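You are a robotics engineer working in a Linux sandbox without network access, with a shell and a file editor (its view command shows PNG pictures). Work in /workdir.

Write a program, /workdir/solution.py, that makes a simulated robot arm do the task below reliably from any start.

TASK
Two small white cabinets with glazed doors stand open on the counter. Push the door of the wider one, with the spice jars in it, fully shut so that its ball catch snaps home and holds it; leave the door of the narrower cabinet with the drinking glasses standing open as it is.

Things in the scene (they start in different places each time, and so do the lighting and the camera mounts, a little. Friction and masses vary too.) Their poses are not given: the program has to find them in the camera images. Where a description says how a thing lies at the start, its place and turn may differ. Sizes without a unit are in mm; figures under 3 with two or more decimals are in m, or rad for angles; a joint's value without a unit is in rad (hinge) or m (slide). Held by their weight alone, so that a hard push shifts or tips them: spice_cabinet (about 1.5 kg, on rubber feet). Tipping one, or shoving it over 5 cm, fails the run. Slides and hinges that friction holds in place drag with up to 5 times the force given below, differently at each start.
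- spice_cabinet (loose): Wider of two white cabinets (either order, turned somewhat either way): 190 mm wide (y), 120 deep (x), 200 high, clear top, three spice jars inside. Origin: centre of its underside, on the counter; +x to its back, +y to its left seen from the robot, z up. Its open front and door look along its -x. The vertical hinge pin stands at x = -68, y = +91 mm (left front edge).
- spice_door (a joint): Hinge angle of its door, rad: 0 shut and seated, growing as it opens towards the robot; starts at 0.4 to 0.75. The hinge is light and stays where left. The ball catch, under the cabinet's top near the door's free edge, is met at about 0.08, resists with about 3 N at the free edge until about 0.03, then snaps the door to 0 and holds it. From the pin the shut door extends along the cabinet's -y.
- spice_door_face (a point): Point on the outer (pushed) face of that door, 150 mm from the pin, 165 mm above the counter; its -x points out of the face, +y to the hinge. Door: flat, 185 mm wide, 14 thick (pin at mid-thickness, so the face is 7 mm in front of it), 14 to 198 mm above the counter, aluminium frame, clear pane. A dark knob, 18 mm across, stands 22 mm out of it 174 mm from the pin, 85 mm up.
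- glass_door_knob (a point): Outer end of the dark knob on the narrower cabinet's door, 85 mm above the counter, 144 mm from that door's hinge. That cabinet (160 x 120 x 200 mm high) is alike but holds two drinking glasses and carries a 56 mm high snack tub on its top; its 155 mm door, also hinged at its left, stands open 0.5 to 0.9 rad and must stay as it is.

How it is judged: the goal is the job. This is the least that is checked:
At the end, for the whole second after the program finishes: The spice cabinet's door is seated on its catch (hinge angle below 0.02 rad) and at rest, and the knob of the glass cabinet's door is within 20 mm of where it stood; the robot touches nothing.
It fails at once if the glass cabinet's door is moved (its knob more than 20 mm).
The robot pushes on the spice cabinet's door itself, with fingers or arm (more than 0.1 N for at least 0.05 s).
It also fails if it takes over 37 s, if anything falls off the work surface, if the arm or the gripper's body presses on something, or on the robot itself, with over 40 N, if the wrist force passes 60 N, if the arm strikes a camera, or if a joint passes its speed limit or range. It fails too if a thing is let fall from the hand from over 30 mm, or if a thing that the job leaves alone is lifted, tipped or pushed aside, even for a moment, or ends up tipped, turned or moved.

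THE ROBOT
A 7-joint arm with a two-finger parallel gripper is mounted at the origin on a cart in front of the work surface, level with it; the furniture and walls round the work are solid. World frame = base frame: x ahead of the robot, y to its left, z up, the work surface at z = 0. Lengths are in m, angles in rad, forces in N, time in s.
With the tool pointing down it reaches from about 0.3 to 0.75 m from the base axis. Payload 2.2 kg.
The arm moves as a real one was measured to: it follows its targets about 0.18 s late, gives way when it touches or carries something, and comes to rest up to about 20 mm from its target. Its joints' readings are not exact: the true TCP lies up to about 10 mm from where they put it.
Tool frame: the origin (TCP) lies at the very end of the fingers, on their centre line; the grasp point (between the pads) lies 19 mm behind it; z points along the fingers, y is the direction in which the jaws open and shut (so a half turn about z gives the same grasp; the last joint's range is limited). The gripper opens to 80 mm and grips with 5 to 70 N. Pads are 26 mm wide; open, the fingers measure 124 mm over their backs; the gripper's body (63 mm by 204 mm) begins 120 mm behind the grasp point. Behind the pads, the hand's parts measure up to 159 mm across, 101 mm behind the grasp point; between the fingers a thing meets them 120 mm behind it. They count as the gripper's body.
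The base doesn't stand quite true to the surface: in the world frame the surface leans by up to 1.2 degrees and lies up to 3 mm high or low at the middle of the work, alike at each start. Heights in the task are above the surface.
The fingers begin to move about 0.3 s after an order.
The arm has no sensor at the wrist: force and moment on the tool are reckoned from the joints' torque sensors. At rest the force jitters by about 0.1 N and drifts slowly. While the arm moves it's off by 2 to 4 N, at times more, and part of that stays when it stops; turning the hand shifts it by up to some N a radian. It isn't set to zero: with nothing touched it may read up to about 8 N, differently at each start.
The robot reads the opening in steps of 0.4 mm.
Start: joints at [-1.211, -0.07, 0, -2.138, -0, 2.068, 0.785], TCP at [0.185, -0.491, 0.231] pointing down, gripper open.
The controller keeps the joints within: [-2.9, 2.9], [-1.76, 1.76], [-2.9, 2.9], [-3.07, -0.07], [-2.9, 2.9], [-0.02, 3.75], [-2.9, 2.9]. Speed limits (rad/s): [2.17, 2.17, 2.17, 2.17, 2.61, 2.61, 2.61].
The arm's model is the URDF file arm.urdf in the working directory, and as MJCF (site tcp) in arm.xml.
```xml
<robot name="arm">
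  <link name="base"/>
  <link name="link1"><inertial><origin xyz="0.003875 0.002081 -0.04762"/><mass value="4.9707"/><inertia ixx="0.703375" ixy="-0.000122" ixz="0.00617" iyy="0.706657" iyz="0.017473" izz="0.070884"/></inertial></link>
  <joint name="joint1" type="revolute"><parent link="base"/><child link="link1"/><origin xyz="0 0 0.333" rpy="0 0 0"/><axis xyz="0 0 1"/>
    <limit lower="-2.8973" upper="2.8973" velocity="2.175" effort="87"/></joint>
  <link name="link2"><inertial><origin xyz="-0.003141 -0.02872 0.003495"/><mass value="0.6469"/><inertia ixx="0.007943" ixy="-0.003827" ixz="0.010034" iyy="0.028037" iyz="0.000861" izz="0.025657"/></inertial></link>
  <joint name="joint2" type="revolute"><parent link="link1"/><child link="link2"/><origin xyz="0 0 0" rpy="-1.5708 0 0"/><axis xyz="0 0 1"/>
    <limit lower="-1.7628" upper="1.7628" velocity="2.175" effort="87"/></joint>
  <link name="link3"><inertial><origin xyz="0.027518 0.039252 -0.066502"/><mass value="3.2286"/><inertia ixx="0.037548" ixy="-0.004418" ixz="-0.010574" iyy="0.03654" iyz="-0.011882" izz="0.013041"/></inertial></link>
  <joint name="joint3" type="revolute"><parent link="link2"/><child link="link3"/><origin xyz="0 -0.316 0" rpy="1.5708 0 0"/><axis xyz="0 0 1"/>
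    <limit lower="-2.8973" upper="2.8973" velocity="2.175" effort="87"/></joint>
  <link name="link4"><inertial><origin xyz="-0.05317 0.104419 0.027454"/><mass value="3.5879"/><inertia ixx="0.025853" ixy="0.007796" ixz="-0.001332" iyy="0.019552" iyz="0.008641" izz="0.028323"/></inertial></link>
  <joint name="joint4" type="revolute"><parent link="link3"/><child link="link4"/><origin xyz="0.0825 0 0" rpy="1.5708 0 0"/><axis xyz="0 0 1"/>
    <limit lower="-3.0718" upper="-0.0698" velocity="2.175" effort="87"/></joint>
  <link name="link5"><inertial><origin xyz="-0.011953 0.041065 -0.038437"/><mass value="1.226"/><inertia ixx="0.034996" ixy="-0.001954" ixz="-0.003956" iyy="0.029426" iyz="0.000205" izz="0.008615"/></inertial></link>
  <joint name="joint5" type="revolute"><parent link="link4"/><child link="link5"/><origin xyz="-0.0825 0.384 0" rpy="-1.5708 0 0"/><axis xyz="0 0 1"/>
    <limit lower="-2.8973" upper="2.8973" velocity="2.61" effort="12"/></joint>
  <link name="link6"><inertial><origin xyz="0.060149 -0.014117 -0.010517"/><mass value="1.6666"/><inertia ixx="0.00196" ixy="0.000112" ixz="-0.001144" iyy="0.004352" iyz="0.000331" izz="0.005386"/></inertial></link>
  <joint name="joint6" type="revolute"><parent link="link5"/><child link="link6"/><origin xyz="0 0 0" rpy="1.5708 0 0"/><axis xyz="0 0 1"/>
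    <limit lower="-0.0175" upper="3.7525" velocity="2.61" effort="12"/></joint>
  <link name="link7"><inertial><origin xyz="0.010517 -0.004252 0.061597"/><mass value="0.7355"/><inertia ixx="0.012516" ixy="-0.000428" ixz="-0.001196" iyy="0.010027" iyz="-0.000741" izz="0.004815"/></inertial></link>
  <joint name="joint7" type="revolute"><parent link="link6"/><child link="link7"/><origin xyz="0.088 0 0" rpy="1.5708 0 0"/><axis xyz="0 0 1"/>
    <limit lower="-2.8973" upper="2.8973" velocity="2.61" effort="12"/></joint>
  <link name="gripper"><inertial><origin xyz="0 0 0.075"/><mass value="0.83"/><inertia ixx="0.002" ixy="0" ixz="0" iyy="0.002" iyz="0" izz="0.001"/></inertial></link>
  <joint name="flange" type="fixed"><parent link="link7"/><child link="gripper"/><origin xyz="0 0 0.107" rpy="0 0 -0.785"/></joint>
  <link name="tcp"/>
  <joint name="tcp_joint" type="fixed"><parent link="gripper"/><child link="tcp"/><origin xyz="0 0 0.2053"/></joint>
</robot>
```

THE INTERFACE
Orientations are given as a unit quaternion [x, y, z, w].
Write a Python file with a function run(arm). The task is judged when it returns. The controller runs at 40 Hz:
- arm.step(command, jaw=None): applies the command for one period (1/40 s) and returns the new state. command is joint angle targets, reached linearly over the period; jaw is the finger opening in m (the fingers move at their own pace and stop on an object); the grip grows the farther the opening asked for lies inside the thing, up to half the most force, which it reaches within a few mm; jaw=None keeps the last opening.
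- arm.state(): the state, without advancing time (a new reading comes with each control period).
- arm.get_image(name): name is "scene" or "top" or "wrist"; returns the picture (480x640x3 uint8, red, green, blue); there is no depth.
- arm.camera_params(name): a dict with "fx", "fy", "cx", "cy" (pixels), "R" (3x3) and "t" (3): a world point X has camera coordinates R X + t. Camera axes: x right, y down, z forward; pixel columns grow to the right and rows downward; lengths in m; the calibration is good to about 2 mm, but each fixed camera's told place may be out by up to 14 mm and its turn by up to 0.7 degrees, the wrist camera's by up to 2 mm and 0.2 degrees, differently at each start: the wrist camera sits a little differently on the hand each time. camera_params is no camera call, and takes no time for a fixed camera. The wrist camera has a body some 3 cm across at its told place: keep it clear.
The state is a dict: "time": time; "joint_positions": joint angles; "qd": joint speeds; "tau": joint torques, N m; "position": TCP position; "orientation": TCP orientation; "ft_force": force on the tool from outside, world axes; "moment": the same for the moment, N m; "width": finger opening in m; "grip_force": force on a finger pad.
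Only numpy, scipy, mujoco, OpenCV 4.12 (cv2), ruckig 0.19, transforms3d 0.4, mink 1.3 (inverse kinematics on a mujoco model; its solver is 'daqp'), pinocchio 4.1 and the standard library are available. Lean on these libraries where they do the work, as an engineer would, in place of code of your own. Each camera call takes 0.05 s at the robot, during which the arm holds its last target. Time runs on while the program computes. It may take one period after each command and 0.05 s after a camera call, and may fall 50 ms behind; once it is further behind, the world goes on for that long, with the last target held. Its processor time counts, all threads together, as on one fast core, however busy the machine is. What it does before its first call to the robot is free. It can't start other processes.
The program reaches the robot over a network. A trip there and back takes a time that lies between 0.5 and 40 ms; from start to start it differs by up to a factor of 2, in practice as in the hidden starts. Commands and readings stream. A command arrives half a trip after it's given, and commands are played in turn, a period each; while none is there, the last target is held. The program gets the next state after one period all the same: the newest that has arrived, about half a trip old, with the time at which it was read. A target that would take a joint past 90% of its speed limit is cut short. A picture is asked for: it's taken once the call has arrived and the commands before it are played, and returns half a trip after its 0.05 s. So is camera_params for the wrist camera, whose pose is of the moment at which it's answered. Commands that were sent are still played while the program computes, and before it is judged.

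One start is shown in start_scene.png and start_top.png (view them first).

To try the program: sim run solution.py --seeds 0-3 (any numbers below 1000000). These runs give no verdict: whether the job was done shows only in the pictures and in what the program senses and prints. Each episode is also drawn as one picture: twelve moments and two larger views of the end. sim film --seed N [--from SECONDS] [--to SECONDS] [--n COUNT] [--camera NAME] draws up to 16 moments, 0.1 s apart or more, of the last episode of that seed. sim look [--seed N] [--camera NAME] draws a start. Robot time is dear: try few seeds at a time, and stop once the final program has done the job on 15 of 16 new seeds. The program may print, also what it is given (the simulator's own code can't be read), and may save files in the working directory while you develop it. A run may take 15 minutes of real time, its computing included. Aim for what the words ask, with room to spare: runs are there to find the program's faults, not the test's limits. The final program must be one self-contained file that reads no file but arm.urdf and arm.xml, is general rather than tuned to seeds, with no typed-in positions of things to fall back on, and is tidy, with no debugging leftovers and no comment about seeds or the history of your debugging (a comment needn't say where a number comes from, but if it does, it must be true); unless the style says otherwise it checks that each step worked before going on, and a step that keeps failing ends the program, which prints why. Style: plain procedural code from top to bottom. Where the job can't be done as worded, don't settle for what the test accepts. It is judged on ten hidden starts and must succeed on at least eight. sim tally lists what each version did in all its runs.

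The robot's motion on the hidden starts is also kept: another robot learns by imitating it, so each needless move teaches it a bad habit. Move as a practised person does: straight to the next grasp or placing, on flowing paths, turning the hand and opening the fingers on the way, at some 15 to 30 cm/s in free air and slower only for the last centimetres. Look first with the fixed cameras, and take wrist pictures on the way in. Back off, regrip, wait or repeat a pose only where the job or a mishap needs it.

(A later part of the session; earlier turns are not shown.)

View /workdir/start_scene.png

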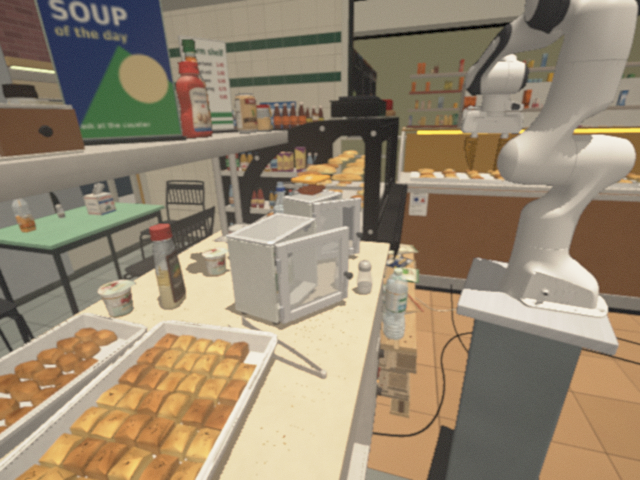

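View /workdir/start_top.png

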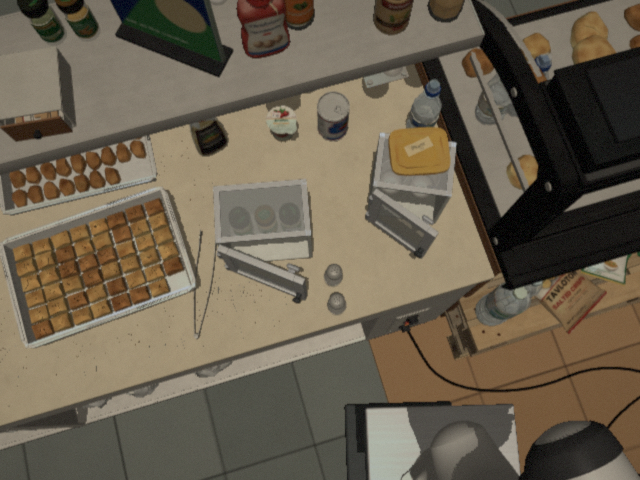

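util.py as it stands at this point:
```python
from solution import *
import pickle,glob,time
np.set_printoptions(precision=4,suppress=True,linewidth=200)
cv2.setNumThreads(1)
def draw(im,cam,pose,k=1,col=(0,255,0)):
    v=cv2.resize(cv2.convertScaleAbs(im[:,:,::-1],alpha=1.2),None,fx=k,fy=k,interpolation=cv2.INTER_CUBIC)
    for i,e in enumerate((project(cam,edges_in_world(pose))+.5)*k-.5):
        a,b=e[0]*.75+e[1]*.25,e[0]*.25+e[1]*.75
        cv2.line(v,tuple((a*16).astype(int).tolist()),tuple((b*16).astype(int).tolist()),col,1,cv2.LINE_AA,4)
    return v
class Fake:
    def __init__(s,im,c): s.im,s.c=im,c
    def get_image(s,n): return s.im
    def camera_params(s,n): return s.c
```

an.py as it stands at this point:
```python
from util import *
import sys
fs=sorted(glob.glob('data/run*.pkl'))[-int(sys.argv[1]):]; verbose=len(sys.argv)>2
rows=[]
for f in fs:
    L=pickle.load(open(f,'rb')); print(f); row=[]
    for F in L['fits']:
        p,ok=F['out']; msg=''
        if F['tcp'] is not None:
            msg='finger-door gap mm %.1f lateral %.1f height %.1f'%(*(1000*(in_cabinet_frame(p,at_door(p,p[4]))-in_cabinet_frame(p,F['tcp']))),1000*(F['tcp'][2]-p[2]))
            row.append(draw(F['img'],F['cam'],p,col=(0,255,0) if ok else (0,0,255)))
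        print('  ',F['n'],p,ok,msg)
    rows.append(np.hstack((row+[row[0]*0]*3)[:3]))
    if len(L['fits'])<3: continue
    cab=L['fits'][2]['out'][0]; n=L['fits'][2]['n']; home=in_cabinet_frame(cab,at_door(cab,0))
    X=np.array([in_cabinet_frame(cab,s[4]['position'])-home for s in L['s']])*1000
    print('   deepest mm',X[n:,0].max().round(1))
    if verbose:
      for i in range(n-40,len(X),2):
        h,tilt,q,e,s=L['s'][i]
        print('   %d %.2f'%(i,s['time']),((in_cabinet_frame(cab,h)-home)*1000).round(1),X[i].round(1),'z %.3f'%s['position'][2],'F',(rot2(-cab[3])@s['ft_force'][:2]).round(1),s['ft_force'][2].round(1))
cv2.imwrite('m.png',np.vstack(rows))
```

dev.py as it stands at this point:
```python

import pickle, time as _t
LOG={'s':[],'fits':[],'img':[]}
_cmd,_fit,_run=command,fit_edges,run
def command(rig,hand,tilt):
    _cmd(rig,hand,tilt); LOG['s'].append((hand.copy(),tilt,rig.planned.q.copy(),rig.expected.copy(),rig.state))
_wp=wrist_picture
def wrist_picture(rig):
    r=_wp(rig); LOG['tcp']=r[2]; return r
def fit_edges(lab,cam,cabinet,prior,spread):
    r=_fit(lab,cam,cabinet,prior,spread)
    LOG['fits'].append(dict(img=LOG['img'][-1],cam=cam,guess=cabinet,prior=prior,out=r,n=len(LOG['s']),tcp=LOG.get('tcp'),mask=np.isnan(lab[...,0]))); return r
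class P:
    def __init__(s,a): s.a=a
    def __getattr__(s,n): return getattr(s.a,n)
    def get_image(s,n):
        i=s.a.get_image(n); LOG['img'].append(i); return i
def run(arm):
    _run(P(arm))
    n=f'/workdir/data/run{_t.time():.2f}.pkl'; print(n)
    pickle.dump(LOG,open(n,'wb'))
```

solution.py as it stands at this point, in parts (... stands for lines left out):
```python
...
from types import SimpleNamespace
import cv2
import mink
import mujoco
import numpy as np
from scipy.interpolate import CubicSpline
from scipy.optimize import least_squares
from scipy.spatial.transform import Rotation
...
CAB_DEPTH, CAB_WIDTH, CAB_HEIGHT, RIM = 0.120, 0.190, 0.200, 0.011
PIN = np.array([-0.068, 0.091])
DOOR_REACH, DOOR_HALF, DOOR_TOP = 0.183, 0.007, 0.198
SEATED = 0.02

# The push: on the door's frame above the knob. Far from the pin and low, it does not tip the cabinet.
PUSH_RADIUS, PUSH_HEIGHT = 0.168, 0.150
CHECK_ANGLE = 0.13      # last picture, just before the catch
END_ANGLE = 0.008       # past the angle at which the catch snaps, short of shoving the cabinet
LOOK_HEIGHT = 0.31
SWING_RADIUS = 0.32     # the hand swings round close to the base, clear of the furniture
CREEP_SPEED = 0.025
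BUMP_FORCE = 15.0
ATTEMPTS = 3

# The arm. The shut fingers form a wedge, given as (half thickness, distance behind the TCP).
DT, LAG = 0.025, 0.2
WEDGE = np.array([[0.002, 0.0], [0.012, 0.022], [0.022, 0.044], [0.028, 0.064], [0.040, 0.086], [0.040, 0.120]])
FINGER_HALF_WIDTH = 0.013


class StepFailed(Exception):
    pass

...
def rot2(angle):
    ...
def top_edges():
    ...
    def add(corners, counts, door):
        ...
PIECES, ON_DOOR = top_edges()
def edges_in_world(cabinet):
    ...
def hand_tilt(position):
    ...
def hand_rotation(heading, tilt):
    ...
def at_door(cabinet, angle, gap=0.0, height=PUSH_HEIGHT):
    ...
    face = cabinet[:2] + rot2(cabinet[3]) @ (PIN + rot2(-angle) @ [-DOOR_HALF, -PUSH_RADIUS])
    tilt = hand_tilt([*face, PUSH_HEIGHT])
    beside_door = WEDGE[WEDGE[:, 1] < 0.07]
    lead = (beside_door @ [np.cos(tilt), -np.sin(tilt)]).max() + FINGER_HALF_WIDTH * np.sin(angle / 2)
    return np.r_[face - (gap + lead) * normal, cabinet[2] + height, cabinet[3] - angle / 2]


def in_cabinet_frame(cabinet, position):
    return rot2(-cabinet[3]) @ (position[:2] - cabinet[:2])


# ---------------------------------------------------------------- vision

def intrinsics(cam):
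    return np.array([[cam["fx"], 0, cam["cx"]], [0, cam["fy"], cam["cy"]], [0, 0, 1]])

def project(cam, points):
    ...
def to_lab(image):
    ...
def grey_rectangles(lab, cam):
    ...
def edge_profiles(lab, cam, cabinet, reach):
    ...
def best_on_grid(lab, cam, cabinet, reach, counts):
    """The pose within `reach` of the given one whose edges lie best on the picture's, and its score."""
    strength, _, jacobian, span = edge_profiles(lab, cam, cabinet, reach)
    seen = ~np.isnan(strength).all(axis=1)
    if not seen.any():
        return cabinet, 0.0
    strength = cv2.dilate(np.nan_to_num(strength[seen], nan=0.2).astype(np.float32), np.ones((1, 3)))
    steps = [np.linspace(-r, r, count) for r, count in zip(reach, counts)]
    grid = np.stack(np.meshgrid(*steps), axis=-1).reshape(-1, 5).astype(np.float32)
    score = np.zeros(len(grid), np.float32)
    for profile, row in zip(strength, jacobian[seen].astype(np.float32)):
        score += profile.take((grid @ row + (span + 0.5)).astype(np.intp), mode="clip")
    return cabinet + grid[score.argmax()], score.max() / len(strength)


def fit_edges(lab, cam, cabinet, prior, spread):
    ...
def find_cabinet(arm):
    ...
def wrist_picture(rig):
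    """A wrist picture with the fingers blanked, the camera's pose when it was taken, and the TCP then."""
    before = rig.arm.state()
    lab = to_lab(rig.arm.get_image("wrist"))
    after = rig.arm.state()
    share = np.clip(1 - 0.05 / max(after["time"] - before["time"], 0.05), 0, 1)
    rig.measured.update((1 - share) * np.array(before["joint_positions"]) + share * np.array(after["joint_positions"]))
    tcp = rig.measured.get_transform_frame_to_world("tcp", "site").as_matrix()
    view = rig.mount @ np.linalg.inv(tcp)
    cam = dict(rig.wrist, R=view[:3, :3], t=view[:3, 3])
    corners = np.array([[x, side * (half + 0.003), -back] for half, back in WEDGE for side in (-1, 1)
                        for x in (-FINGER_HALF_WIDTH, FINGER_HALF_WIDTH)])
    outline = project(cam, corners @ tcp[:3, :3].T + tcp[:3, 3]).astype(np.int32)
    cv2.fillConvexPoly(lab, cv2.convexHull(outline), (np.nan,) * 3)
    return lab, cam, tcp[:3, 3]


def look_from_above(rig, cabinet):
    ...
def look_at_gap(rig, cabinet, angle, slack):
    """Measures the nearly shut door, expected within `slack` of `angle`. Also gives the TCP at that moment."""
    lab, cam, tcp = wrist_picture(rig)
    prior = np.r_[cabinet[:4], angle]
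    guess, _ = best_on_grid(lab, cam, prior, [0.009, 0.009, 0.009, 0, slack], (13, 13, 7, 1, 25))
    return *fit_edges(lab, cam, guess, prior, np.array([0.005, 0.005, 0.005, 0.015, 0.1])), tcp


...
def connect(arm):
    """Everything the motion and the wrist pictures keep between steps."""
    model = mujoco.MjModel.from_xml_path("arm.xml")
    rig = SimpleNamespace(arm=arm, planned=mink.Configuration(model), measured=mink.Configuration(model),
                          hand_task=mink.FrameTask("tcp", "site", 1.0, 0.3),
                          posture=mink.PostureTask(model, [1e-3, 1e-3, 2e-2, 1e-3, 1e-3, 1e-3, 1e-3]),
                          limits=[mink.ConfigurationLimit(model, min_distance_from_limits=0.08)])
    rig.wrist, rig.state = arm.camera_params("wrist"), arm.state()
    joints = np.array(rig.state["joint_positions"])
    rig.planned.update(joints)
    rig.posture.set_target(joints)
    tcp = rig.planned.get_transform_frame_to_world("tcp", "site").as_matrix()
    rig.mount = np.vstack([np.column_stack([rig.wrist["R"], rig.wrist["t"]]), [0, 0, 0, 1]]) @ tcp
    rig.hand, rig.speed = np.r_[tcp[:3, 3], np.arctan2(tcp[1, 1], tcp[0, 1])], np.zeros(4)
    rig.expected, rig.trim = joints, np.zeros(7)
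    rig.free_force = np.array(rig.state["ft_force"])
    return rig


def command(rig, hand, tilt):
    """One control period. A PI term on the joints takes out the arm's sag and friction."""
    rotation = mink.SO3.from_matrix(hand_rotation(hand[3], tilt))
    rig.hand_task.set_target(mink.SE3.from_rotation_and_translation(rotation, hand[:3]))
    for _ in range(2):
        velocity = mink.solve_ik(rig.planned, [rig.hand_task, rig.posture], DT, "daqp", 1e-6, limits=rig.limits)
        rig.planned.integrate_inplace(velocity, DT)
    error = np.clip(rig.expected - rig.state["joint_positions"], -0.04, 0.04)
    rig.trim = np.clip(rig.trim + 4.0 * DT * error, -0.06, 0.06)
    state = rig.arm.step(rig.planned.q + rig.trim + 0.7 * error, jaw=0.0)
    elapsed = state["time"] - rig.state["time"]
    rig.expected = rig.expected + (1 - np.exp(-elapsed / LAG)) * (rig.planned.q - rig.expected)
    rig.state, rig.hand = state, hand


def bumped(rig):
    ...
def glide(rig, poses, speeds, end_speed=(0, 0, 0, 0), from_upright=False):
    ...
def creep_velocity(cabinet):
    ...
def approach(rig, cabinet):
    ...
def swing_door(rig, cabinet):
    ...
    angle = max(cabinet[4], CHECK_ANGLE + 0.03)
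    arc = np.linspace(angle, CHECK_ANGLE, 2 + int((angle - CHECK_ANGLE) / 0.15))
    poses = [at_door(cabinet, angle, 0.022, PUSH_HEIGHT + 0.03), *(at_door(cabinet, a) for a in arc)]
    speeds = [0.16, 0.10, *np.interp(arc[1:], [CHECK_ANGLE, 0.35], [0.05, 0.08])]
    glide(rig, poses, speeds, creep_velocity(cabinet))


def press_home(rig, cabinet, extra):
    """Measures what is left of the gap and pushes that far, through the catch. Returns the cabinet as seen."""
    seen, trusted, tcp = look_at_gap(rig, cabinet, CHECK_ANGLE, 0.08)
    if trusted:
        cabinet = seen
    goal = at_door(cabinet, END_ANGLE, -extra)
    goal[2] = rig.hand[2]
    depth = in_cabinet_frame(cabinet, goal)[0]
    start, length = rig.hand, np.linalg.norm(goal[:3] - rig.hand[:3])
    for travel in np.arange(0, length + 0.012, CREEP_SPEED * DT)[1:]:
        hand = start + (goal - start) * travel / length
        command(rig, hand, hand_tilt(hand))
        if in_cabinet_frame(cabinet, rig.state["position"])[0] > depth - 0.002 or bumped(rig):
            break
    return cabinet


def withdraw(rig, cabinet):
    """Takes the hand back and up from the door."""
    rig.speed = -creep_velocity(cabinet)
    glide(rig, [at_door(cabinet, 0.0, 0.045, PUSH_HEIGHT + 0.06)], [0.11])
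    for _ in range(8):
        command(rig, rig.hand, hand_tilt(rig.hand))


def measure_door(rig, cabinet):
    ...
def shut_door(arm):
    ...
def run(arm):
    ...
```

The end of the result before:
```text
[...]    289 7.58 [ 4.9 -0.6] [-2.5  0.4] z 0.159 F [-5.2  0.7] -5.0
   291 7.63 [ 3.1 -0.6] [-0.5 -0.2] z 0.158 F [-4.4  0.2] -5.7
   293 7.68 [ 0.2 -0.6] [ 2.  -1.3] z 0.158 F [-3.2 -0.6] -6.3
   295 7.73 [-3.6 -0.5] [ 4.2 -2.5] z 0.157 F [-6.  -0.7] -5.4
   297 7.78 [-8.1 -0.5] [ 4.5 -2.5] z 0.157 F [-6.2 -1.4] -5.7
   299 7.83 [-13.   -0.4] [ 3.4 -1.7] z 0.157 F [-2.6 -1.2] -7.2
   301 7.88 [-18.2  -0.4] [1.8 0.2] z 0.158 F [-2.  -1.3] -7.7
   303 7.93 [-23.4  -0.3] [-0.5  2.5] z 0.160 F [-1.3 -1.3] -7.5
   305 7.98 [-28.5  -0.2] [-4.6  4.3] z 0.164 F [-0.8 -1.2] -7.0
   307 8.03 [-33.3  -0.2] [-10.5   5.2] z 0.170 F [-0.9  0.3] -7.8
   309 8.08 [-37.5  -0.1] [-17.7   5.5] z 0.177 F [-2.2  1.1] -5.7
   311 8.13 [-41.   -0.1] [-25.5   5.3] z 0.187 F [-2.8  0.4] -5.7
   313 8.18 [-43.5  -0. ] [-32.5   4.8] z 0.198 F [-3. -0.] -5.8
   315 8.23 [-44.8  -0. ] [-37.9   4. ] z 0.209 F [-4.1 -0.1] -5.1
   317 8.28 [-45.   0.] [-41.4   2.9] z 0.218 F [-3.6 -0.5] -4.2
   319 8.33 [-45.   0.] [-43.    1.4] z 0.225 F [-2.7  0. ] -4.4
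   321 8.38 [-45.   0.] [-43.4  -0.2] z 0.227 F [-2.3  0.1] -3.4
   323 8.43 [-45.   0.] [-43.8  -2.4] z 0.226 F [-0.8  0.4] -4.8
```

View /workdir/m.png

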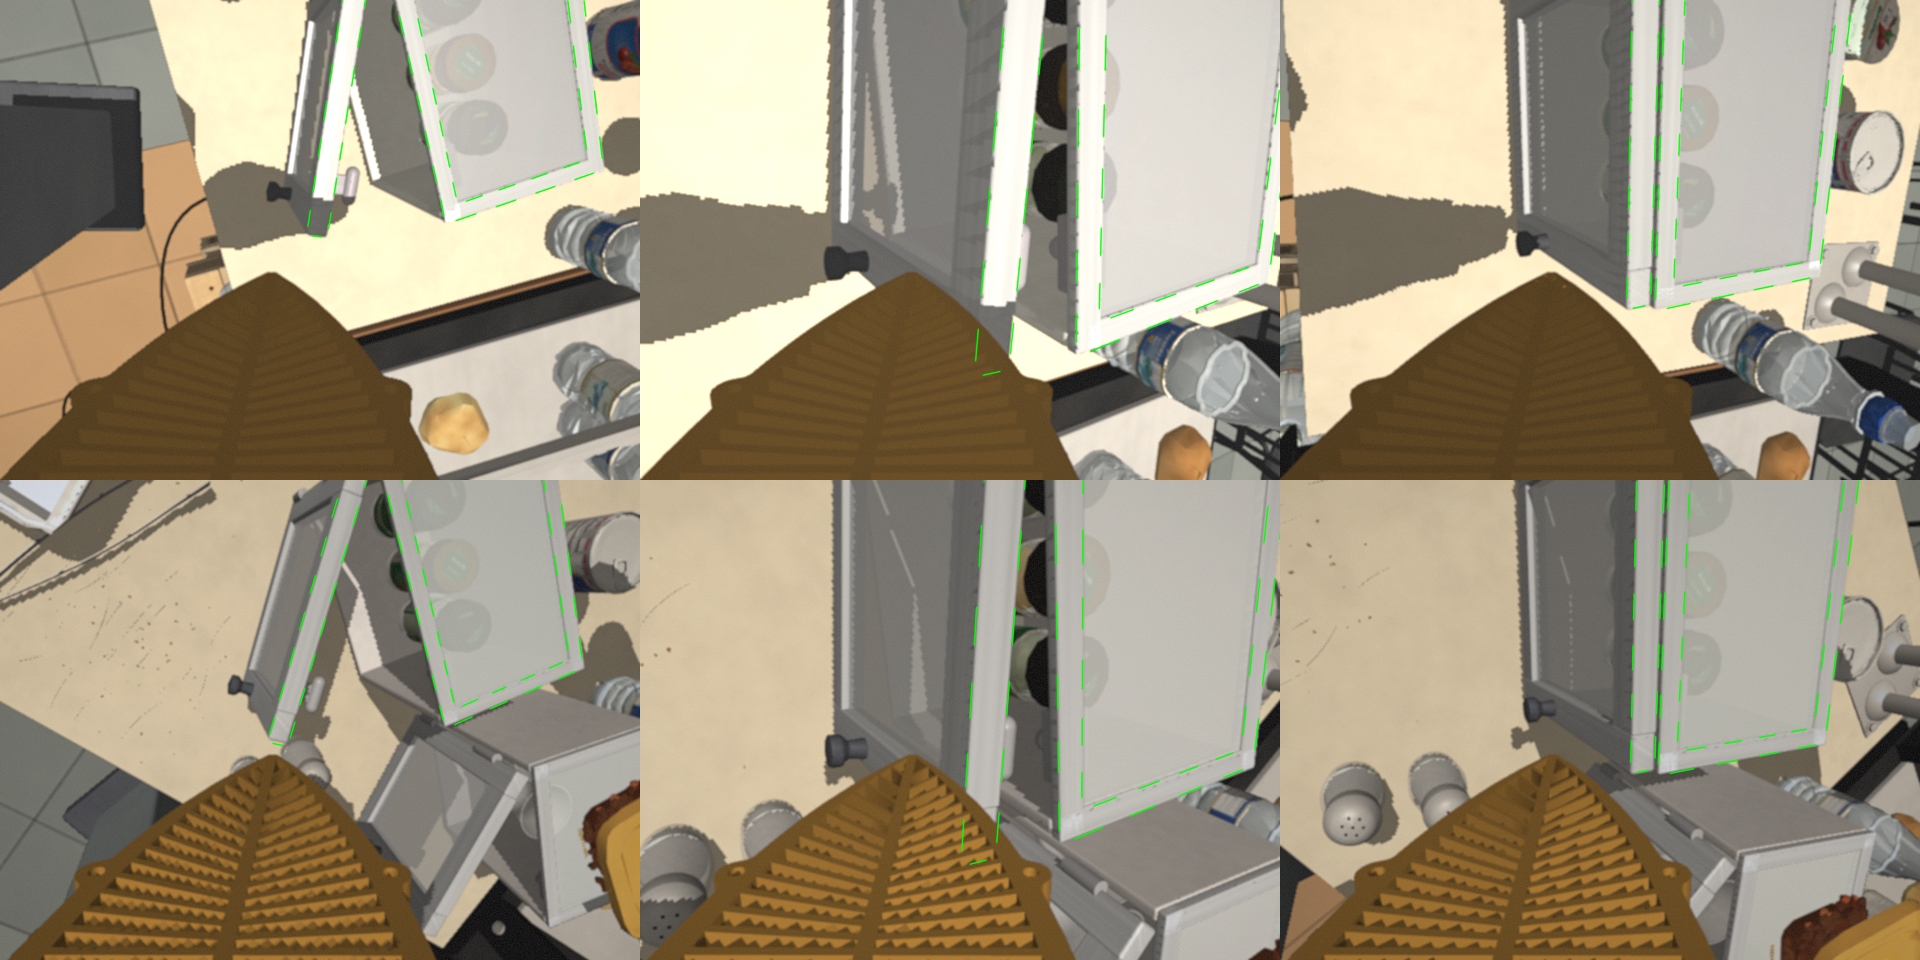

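```bash
cd /workdir; cat > t10.py <<'E'
from util import *
for f in sorted(glob.glob('data/run*.pkl')):
    L=pickle.load(open(f,'rb'))
    for F in L['fits'][1:]:
        n=F['n']; print(F['out'][0],'tcp used',F['tcp'])
        for s in L['s'][n-3:n+2]: print('     ',round(s[4]['time'],3),s[4]['position'],Rotation.from_quat(s[4]['orientation']).as_euler('ZYZ'))
E
python t10.py
```

```text
[0.5836 0.1539 0.0009 0.3491 0.4465] tcp used [0.4312 0.0395 0.3201]
      2.9 [0.4254 0.0327 0.3198] [-0.0122  2.9939  1.5532]
      2.925 [0.4269 0.0348 0.3201] [0.0079 2.9897 1.5588]
      2.95 [0.4283 0.0365 0.3204] [0.0238 2.9854 1.5618]
      3.092 [0.4339 0.0422 0.319 ] [0.0636 2.9648 1.5597]
      3.117 [0.4342 0.0425 0.3181] [0.0649 2.9633 1.5579]
[0.5792 0.1598 0.0003 0.3456 0.1509] tcp used [0.509  0.0512 0.1508]
      5.092 [0.5037 0.051  0.1505] [0.2646 2.6465 1.5734]
      5.117 [0.5061 0.0511 0.1506] [0.2655 2.6457 1.5705]
      5.142 [0.5083 0.0512 0.1508] [0.2666 2.6449 1.5682]
      5.225 [0.5148 0.0515 0.1511] [0.2696 2.6424 1.5636]
      5.25 [0.5163 0.0515 0.1511] [0.2702 2.6419 1.5631]
[ 0.5822  0.1565 -0.0034  0.3544  0.004 ] tcp used [0.4889 0.049  0.2195]
      6.975 [0.4887 0.0487 0.2173] [0.3639 2.6952 1.5856]
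      7.0 [0.4889 0.0489 0.2191] [0.3625 2.6924 1.5841]
      7.025 [0.489  0.049  0.2198] [0.3616 2.691  1.5829]
[ 0.6517  0.3114  0.0076 -0.3239  0.6272] tcp used [0.4615 0.3475 0.3185]
      4.192 [0.4587 0.3421 0.3256] [-0.6693  2.8742  1.5709]
      4.217 [0.4593 0.3436 0.3241] [-0.6664  2.8709  1.5692]
      4.242 [0.46   0.3449 0.3224] [-0.665   2.8675  1.5661]
      4.375 [0.4632 0.3506 0.3136] [-0.6649  2.8512  1.5448]
      4.4 [0.4636 0.3513 0.3121] [-0.6666  2.8493  1.5403]
[ 0.643   0.3158  0.0044 -0.3221  0.1428] tcp used [0.5269 0.2765 0.1586]
      6.75 [0.5243 0.2783 0.1585] [-0.4135  2.6419  1.5726]
      6.775 [0.5254 0.2776 0.1585] [-0.4091  2.6419  1.5729]
      6.8 [0.5265 0.2768 0.1586] [-0.4052  2.6418  1.5732]
      6.883 [0.5297 0.2741 0.1588] [-0.3964  2.6417  1.5736]
      6.908 [0.5305 0.2733 0.1589] [-0.3952  2.6416  1.5734]
[ 0.6444  0.3134  0.0054 -0.3212 -0.0008] tcp used [0.5026 0.2771 0.2229]
      8.408 [0.5042 0.2797 0.2269] [-0.3043  2.6827  1.5865]
      8.433 [0.5036 0.2787 0.2257] [-0.3088  2.6841  1.5823]
      8.458 [0.5029 0.2775 0.2237] [-0.3159  2.6863  1.5755]
```

```bash
cd /workdir; python - <<'E'
s=open('solution.py').read()
def rep(a,b):
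    global s
    assert a in s,a
    s=s.replace(a,b)
rep('''    lab = to_lab(rig.arm.get_image("wrist"))
    after = rig.arm.state()
''','''    image = rig.arm.get_image("wrist")
    after = rig.arm.state()
    lab = to_lab(image)
''')
rep('''    strength = cv2.dilate(np.nan_to_num(strength[seen], nan=0.2).astype(np.float32), np.ones((1, 3)))
    steps = [np.linspace(-r, r, count) for r, count in zip(reach, counts)]
''','''    steps = [np.linspace(-r, r, count) for r, count in zip(reach, counts)]
    cell = (steps[0][1] - steps[0][0]) * np.median(np.hypot(jacobian[seen, 0], jacobian[seen, 1]))
    strength = np.nan_to_num(strength[seen], nan=0.2).astype(np.float32)
    strength = cv2.dilate(strength, np.ones((1, max(int(cell), 2) | 1)))
''')
rep("[0.009, 0.009, 0.009, 0, slack], (13, 13, 7, 1, 25)","[0.015, 0.012, 0.009, 0, slack], (21, 13, 7, 1, 21)")
rep("np.array([0.005, 0.005, 0.005, 0.015, 0.1])","np.array([0.008, 0.008, 0.005, 0.015, 0.1])")
rep("DT, LAG = 0.025, 0.2\n","DT = 0.025\nLAG, INERTIA = 0.21, 0.02       # joints follow as INERTIA q'' + LAG q' + q = target\n")
rep("rig.expected, rig.trim = joints, np.zeros(7)","rig.expected, rig.expected_speed, rig.trim = joints, np.zeros(7), np.zeros(7)")
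rep("4.0 * DT * error","2.5 * DT * error"); rep("0.7 * error","0.5 * error")
rep('''    elapsed = state["time"] - rig.state["time"]
    rig.expected = rig.expected + (1 - np.exp(-elapsed / LAG)) * (rig.planned.q - rig.expected)
''','''    for _ in range(round((state["time"] - rig.state["time"]) / DT)):
        rig.expected = rig.expected + DT * rig.expected_speed
        rig.expected_speed += DT * (rig.planned.q - rig.expected - LAG * rig.expected_speed) / INERTIA
''')
rep("END_ANGLE = 0.008 ","END_ANGLE = 0.015 ")
a=s.index("def press_home"); b=s.index("def withdraw")
s=s[:a]+'''def press_home(rig, cabinet, extra):
    """Measures what is left of the gap and pushes that far, through the catch. Returns the cabinet as seen."""
    seen, trusted, tcp = look_at_gap(rig, cabinet, CHECK_ANGLE + 0.02, 0.08)
    if trusted:
        # The fingers are touching the door, so where they seem not to be, that is calibration error.
        cabinet = seen
        extra += np.clip(depth(cabinet, tcp) - depth(cabinet, at_door(cabinet, cabinet[4])), -0.002, 0.005)
    enough = depth(cabinet, at_door(cabinet, END_ANGLE, -extra))
    start, goal = rig.hand, at_door(cabinet, 0.0, -extra)
    goal[2] = start[2]
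    duration = np.linalg.norm(goal[:3] - start[:3]) / CREEP_SPEED
    for t in np.arange(DT, duration + 1.5, DT):
        hand = start + (goal - start) * min(t / duration, 1.0)
        command(rig, hand, hand_tilt(hand))
        if depth(cabinet, rig.state["position"]) > enough or bumped(rig):
            break
    return cabinet


'''+s[b:]
rep('''def in_cabinet_frame(cabinet, position):
    return rot2(-cabinet[3]) @ (position[:2] - cabinet[:2])
''','''def depth(cabinet, position):
    """How far a point lies along the direction from the cabinet's front to its back."""
    return rot2(cabinet[3])[:, 0] @ (position[:2] - cabinet[:2])
''')
open('solution.py','w').write(s)
d=open('dev.py').read()
d=d.replace("i=s.a.get_image(n); LOG","t0=s.a.state()['time']; i=s.a.get_image(n); print(n,t0,s.a.state()['time']); LOG")
open('dev.py','w').write(d)
open('util.py','a').write('''
def in_cabinet_frame(cabinet, position):
    return rot2(-cabinet[3]) @ (position[:2] - cabinet[:2])
''')
E
cat solution.py dev.py > d.py; sim run d.py --seeds 4-5; python an.py 2 v
```

View /workdir/m.png

```text
seed 4: ran (10.47 s, 0.47 s of it while the program computed)
  peaks (forces smoothed over 0.04 s; joint_speed as a share of its limit): {'wrist_N': 4.12, 'joint_speed': 0.5}
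  printed:
    top 0.0 0.0583
    wrist 4.6083 4.6667
    spice cabinet at (0.676, 0.374), yaw -0.17, door 0.59 rad
    wrist 7.0833 7.15
    wrist 9.025 9.0833
    push 1: door at 0.002 rad
    /workdir/data/run1799221635.33.pkl
seed 5: ran (9.68 s, 0.22 s of it while the program computed)
  peaks (forces smoothed over 0.04 s; joint_speed as a share of its limit): {'wrist_N': 4.39, 'joint_speed': 0.48}
  printed:
    top 0.0 0.0583
    wrist 3.6083 3.675
    spice cabinet at (0.580, 0.157), yaw -0.25, door 0.75 rad
    wrist 6.525 6.5917
    wrist 8.3167 8.3833
    push 1: door at 0.001 rad
    /workdir/data/run1799221639.70.pkl
seed 4 drawn, picture: /workdir/pics/film_13_4.png
seed 5 drawn, picture: /workdir/pics/film_13_5.png
2 run
data/run1799221635.33.pkl
   0 [ 0.659   0.3809 -0.0177 -0.1754  0.5941] True 
   169 [ 0.6757  0.3744  0.0063 -0.1731  0.5882] True finger-door gap mm 33.9 lateral -7.5 height 315.1
   263 [ 0.6686  0.3815  0.0016 -0.1595  0.1534] True finger-door gap mm -2.4 lateral 4.3 height 155.8
   338 [ 0.6701  0.3793  0.0016 -0.1559  0.002 ] True finger-door gap mm 42.7 lateral -4.7 height 215.3
   deepest mm 2.7
   223 6.11 [-72.7  21.2] [-85.   32.1] z 0.159 F [-0.8  0.9] -0.9
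   225 6.16 [-69.2  19. ] [-80.8  30. ] z 0.158 F [-0.9  0.6] -1.1
   227 6.21 [-65.6  16.9] [-76.9  28. ] z 0.157 F [-0.3  1.1] -0.2
   229 6.26 [-62.   14.9] [-73.1  26. ] z 0.156 F [-0.9  1.1] 1.4
   231 6.31 [-58.5  13.1] [-69.7  24.1] z 0.155 F [-1.3 -0. ] 1.2
   233 6.36 [-55.   11.4] [-66.4  22.2] z 0.154 F [-1.6 -1.2] 1.4
   235 6.41 [-51.7   9.8] [-63.   20.2] z 0.154 F [-1.1 -0.7] 1.0
   237 6.46 [-48.4   8.4] [-59.7  18.1] z 0.153 F [-1.4  0.9] 0.1
   239 6.51 [-45.3   7.1] [-56.5  16. ] z 0.154 F [-1.2  0.4] 0.1
   241 6.56 [-42.2   5.9] [-53.3  14. ] z 0.154 F [-1.8  1.2] 1.0
   243 6.61 [-39.2   4.8] [-50.3  11.9] z 0.154 F [-1.3  0.8] 0.9
   245 6.66 [-36.2   3.8] [-47.4  10. ] z 0.155 F [-1.2 -0. ] 0.7
   247 6.71 [-33.3   2.7] [-44.6   8.3] z 0.156 F [0.4 0.1] -0.0
   249 6.76 [-30.3   1.8] [-41.9   6.8] z 0.156 F [0.5 0.8] 0.5
   251 6.81 [-27.4   0.9] [-39.3   5.5] z 0.156 F [-0.3  1.3] -0.0
   253 6.86 [-24.6   0.1] [-36.7   4.5] z 0.156 F [-0.2  1.2] 0.2
   255 6.91 [-22.1  -0.6] [-34.    3.5] z 0.157 F [0.6 1. ] 0.0
   257 6.96 [-19.8  -1.2] [-31.4   2.4] z 0.157 F [0.2 0.3] 0.1
   259 7.01 [-17.7  -1.6] [-28.7   1.3] z 0.157 F [-0.4  0.4] 0.1
   261 7.06 [-16.1  -1.8] [-26.2   0.1] z 0.157 F [-0.4  0.6] 0.2
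   263 7.17 [-14.8  -1.8] [-20.9  -2.5] z 0.158 F [0.5 0.9] 0.2
   265 7.22 [-13.5  -1.7] [-19.3  -3.4] z 0.158 F [0.7 0.9] 0.1
   267 7.28 [-12.3  -1.5] [-18.3  -4. ] z 0.159 F [0.7 1.1] 0.3
   269 7.33 [-11.   -1.4] [-17.7  -4. ] z 0.159 F [0.9 1.5] 0.2
   271 7.38 [-9.8 -1.3] [-17.2  -3.7] z 0.159 F [0.6 1.8] 0.0
   273 7.42 [-8.6 -1.1] [-16.6  -3.3] z 0.159 F [-0.1  1.8] -0.2
   275 7.47 [-7.3 -1. ] [-15.8  -3. ] z 0.160 F [-0.1  1.3] -0.5
   277 7.53 [-6.1 -0.9] [-14.8  -2.9] z 0.160 F [-0.8  1.6] -0.8
   279 7.58 [-4.8 -0.8] [-13.5  -3. ] z 0.160 F [-0.9  1.7] -0.7
   281 7.62 [-3.6 -0.6] [-12.1  -3.3] z 0.159 F [-0.5  1.7] -1.2
   283 7.67 [-2.3 -0.5] [-10.7  -3.5] z 0.159 F [-4.1  1.2] -0.2
   285 7.72 [-1.1 -0.4] [-10.   -3.5] z 0.158 F [-4.2  1.1] -0.3
   287 7.78 [ 0.1 -0.2] [-9.7 -3.3] z 0.158 F [-4.   1.1] -0.7
   289 7.83 [ 1.4 -0.1] [-9.5 -3.2] z 0.158 F [-3.5  1.3] -0.7
   291 7.88 [ 2.4 -0. ] [-9. -3.] z 0.157 F [-3.2  1.8] -0.8
   293 7.92 [ 2.4 -0. ] [-8.2 -3. ] z 0.157 F [-3.4  2.3] -0.5
   295 7.97 [ 2.4 -0. ] [-6.8 -3.1] z 0.157 F [-3.   2.4] -0.9
   297 8.03 [ 2.4 -0. ] [-4.9 -3.2] z 0.157 F [-1.8  3. ] -1.0
   299 8.07 [ 2.4 -0. ] [-2.7 -3.3] z 0.157 F [-0.8  3. ] -1.6
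   301 8.12 [ 2.4 -0. ] [-0.4 -3.5] z 0.157 F [-0.2  2.3] -1.9
   303 8.18 [ 1.6 -0. ] [ 1.9 -3.7] z 0.157 F [0.4 2.6] -1.7
   305 8.22 [-0.7 -0. ] [ 2.7 -3.4] z 0.156 F [-3.5  2.4] 0.2
   307 8.28 [-3.9 -0. ] [ 2.2 -2.9] z 0.156 F [-1.1  3.2] -1.2
   309 8.32 [-7.9 -0. ] [ 1.8 -2.3] z 0.156 F [-0.1  3.4] -1.4
   311 8.38 [-12.4  -0. ] [ 1.6 -1.5] z 0.156 F [0.4 3.2] -1.5
   313 8.43 [-17.2  -0. ] [ 1.2 -0.2] z 0.157 F [0.3 3.2] -1.6
   315 8.47 [-22.2  -0. ] [0.1 1.7] z 0.158 F [-0.1  2.3] -2.3
   317 8.53 [-27.1  -0. ] [-1.9  4.3] z 0.160 F [0.2 2.6] -2.7
   319 8.57 [-31.8   0. ] [-5.1  6.6] z 0.164 F [0.4 1.7] -2.9
   321 8.62 [-36.   0.] [-9.1  8.2] z 0.170 F [0.5 0.6] -1.8
   323 8.68 [-39.7   0. ] [-13.8   9. ] z 0.176 F [1.2 1. ] -1.8
   325 8.72 [-42.5   0. ] [-18.7   9.2] z 0.185 F [-0.2  0.9] -1.0
   327 8.78 [-44.3  -0. ] [-23.6   9.1] z 0.193 F [-0.4  1.1] -0.4
   329 8.82 [-45.  -0.] [-28.3   8.5] z 0.202 F [-1.  -0.3] -0.3
   331 8.88 [-45.  -0.] [-32.6   7.4] z 0.209 F [-0.7  0.8] 1.5
   333 8.93 [-45.  -0.] [-36.2   6.1] z 0.214 F [-1.4  0.2] 2.2
   335 8.97 [-45.  -0.] [-38.8   4.4] z 0.217 F [-0.9  0.4] 1.4
   337 9.03 [-45.  -0.] [-40.7   2.7] z 0.217 F [-0.5  0.6] 0.9
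data/run1799221639.70.pkl
   0 [ 0.5702  0.1617 -0.0114 -0.2523  0.7558] True 
   133 [ 0.5802  0.1568  0.0042 -0.2532  0.7542] True finger-door gap mm 23.6 lateral -3.8 height 316.4
   247 [ 0.573   0.1663  0.0019 -0.2421  0.1301] True finger-door gap mm 1.2 lateral 6.7 height 155.9
   316 [ 0.5744  0.163   0.002  -0.2417  0.0015] True finger-door gap mm 40.4 lateral -1.7 height 215.9
   deepest mm -0.8
   207 5.55 [-68.6  17.1] [-80.1  28.5] z 0.152 F [ 2.5 -8. ] -2.2
   209 5.60 [-65.2  15.1] [-77.1  25.9] z 0.152 F [ 2.8 -8.7] -2.3
   211 5.65 [-61.9  13.3] [-74.2  23.3] z 0.152 F [ 1.4 -9. ] -2.4
   213 5.70 [-58.6  11.6] [-71.4  20.9] z 0.152 F [ 2.6 -8.5] -2.1
   215 5.75 [-55.4  10. ] [-68.5  18.7] z 0.153 F [ 2.1 -8. ] -1.3
   217 5.80 [-52.2   8.5] [-65.4  16.5] z 0.153 F [ 0.9 -9.2] -1.8
   219 5.85 [-49.    7.1] [-62.4  14.5] z 0.153 F [ 1.3 -8.9] -0.3
   221 5.90 [-45.9   5.8] [-59.2  12.5] z 0.154 F [ 0.9 -7.4] -1.0
   223 5.95 [-42.8   4.6] [-56.1  10.8] z 0.154 F [ 0.7 -6.9] -0.9
   225 6.00 [-39.7   3.4] [-53.1   9. ] z 0.154 F [ 1.  -6.3] -0.6
   227 6.05 [-36.7   2.3] [-50.1   7.4] z 0.155 F [ 1.9 -6.3] -1.4
   229 6.10 [-33.7   1.3] [-47.2   5.9] z 0.155 F [ 0.9 -7.2] -1.5
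   231 6.15 [-30.8   0.3] [-44.3   4.4] z 0.156 F [ 0.7 -7.5] -1.3
   233 6.20 [-28.   -0.6] [-41.5   3.1] z 0.156 F [ 0.2 -7.7] -1.4
   235 6.25 [-25.3  -1.4] [-38.7   1.7] z 0.157 F [ 0.5 -7.3] -2.2
   237 6.30 [-22.7  -2.1] [-36.    0.5] z 0.157 F [ 0.3 -7.8] -2.2
   239 6.35 [-20.3  -2.7] [-33.3  -0.7] z 0.158 F [ 0.5 -7.6] -1.6
   241 6.40 [-18.2  -3.2] [-30.7  -1.8] z 0.158 F [-0.2 -6.9] -1.7
   243 6.45 [-16.3  -3.5] [-28.1  -2.8] z 0.158 F [-0.2 -6.2] -1.4
   245 6.50 [-14.8  -3.7] [-25.6  -3.5] z 0.158 F [ 1.3 -6. ] -1.0
   247 6.62 [-13.5  -3.5] [-20.9  -4.8] z 0.157 F [ 0.8 -7.4] -1.6
   249 6.67 [-12.3  -3.2] [-19.8  -5.2] z 0.156 F [ 1.9 -8.1] -0.9
   251 6.72 [-11.1  -2.8] [-19.1  -5.4] z 0.155 F [ 1.7 -8.5] -1.0
   253 6.77 [-9.9 -2.5] [-18.4  -5.2] z 0.154 F [ 1.6 -8.6] -0.6
   255 6.82 [-8.7 -2.2] [-17.5  -4.8] z 0.154 F [ 1.5 -8.9] -0.7
   257 6.87 [-7.5 -1.8] [-16.4  -4.3] z 0.154 F [ 0.8 -8.8] -1.5
   259 6.92 [-6.3 -1.5] [-15.1  -3.9] z 0.154 F [ 0.9 -8.6] -1.7
   261 6.97 [-5.1 -1.1] [-13.7  -3.6] z 0.154 F [-1.5 -8.3] -1.0
   263 7.02 [-3.9 -0.8] [-12.8  -3.6] z 0.154 F [-3.5 -9. ] -1.1
   265 7.07 [-2.7 -0.4] [-12.1  -3.5] z 0.154 F [-3.5 -9.3] -1.4
   267 7.12 [-1.5 -0.1] [-11.2  -3.4] z 0.153 F [-3.2 -9.7] -1.5
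   269 7.17 [-1.2  0. ] [-10.2  -3.1] z 0.153 F [-2.8 -9.9] -1.9
   271 7.22 [-1.2  0. ] [-8.8 -2.7] z 0.153 F [ -2.2 -10.1] -2.0
   273 7.27 [-1.2  0. ] [-7.3 -2.4] z 0.153 F [ -1.3 -10.4] -1.8
   275 7.32 [-1.2  0. ] [-6.1 -2.1] z 0.153 F [ -1.5 -10.1] -2.1
   277 7.37 [-1.2  0. ] [-5.1 -1.9] z 0.153 F [-0.9 -9.9] -2.4
   279 7.42 [-1.2  0. ] [-4.3 -1.8] z 0.153 F [-0.5 -9.9] -2.9
   281 7.47 [-1.2  0. ] [-3.6 -1.6] z 0.153 F [-0.3 -9.6] -2.7
   283 7.52 [-3.  0.] [-3.  -1.2] z 0.153 F [ 0.  -8.9] -2.8
   285 7.57 [-5.8  0. ] [-2.2 -0.8] z 0.154 F [ 0.4 -8.9] -2.6
   287 7.62 [-9.3  0. ] [-1.5 -0.4] z 0.155 F [ 0.3 -9.3] -3.0
   289 7.67 [-13.5   0. ] [-0.9 -0.1] z 0.155 F [ 0.1 -9. ] -3.0
   291 7.72 [-18.   0.] [-0.8  0.5] z 0.156 F [-0.  -9.5] -2.9
   293 7.77 [-22.7   0. ] [-1.6  1.1] z 0.156 F [ 0.8 -9.1] -3.1
   295 7.82 [-27.5   0. ] [-3.5  1.3] z 0.157 F [ 0.5 -9. ] -4.6
   297 7.87 [-32.   0.] [-6.6  1. ] z 0.160 F [ 1.3 -9.6] -4.7
   299 7.92 [-36.2   0. ] [-10.6   0.9] z 0.165 F [ 1.  -9.5] -2.8
   301 7.97 [-39.7   0. ] [-15.1   0.9] z 0.172 F [ 1.8 -7.4] -2.9
   303 8.02 [-42.5   0. ] [-19.8   1.1] z 0.181 F [ 2.5 -7.3] -2.1
   305 8.07 [-44.4  -0. ] [-24.2   1.2] z 0.190 F [ 1.9 -7.7] -0.5
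   307 8.12 [-45.   0.] [-28.3   1.1] z 0.199 F [-0.1 -7. ] -0.2
   309 8.17 [-45.   0.] [-32.    0.6] z 0.207 F [ 0.1 -7.7] 1.0
   311 8.22 [-45.   0.] [-35.   -0.1] z 0.213 F [ 0.1 -8.7] -0.6
   313 8.27 [-45.   0.] [-36.9  -0.8] z 0.217 F [ 0.2 -8.1] -0.3
   315 8.32 [-45.   0.] [-38.1  -1.1] z 0.218 F [ 1.3 -8.5] -0.1
```

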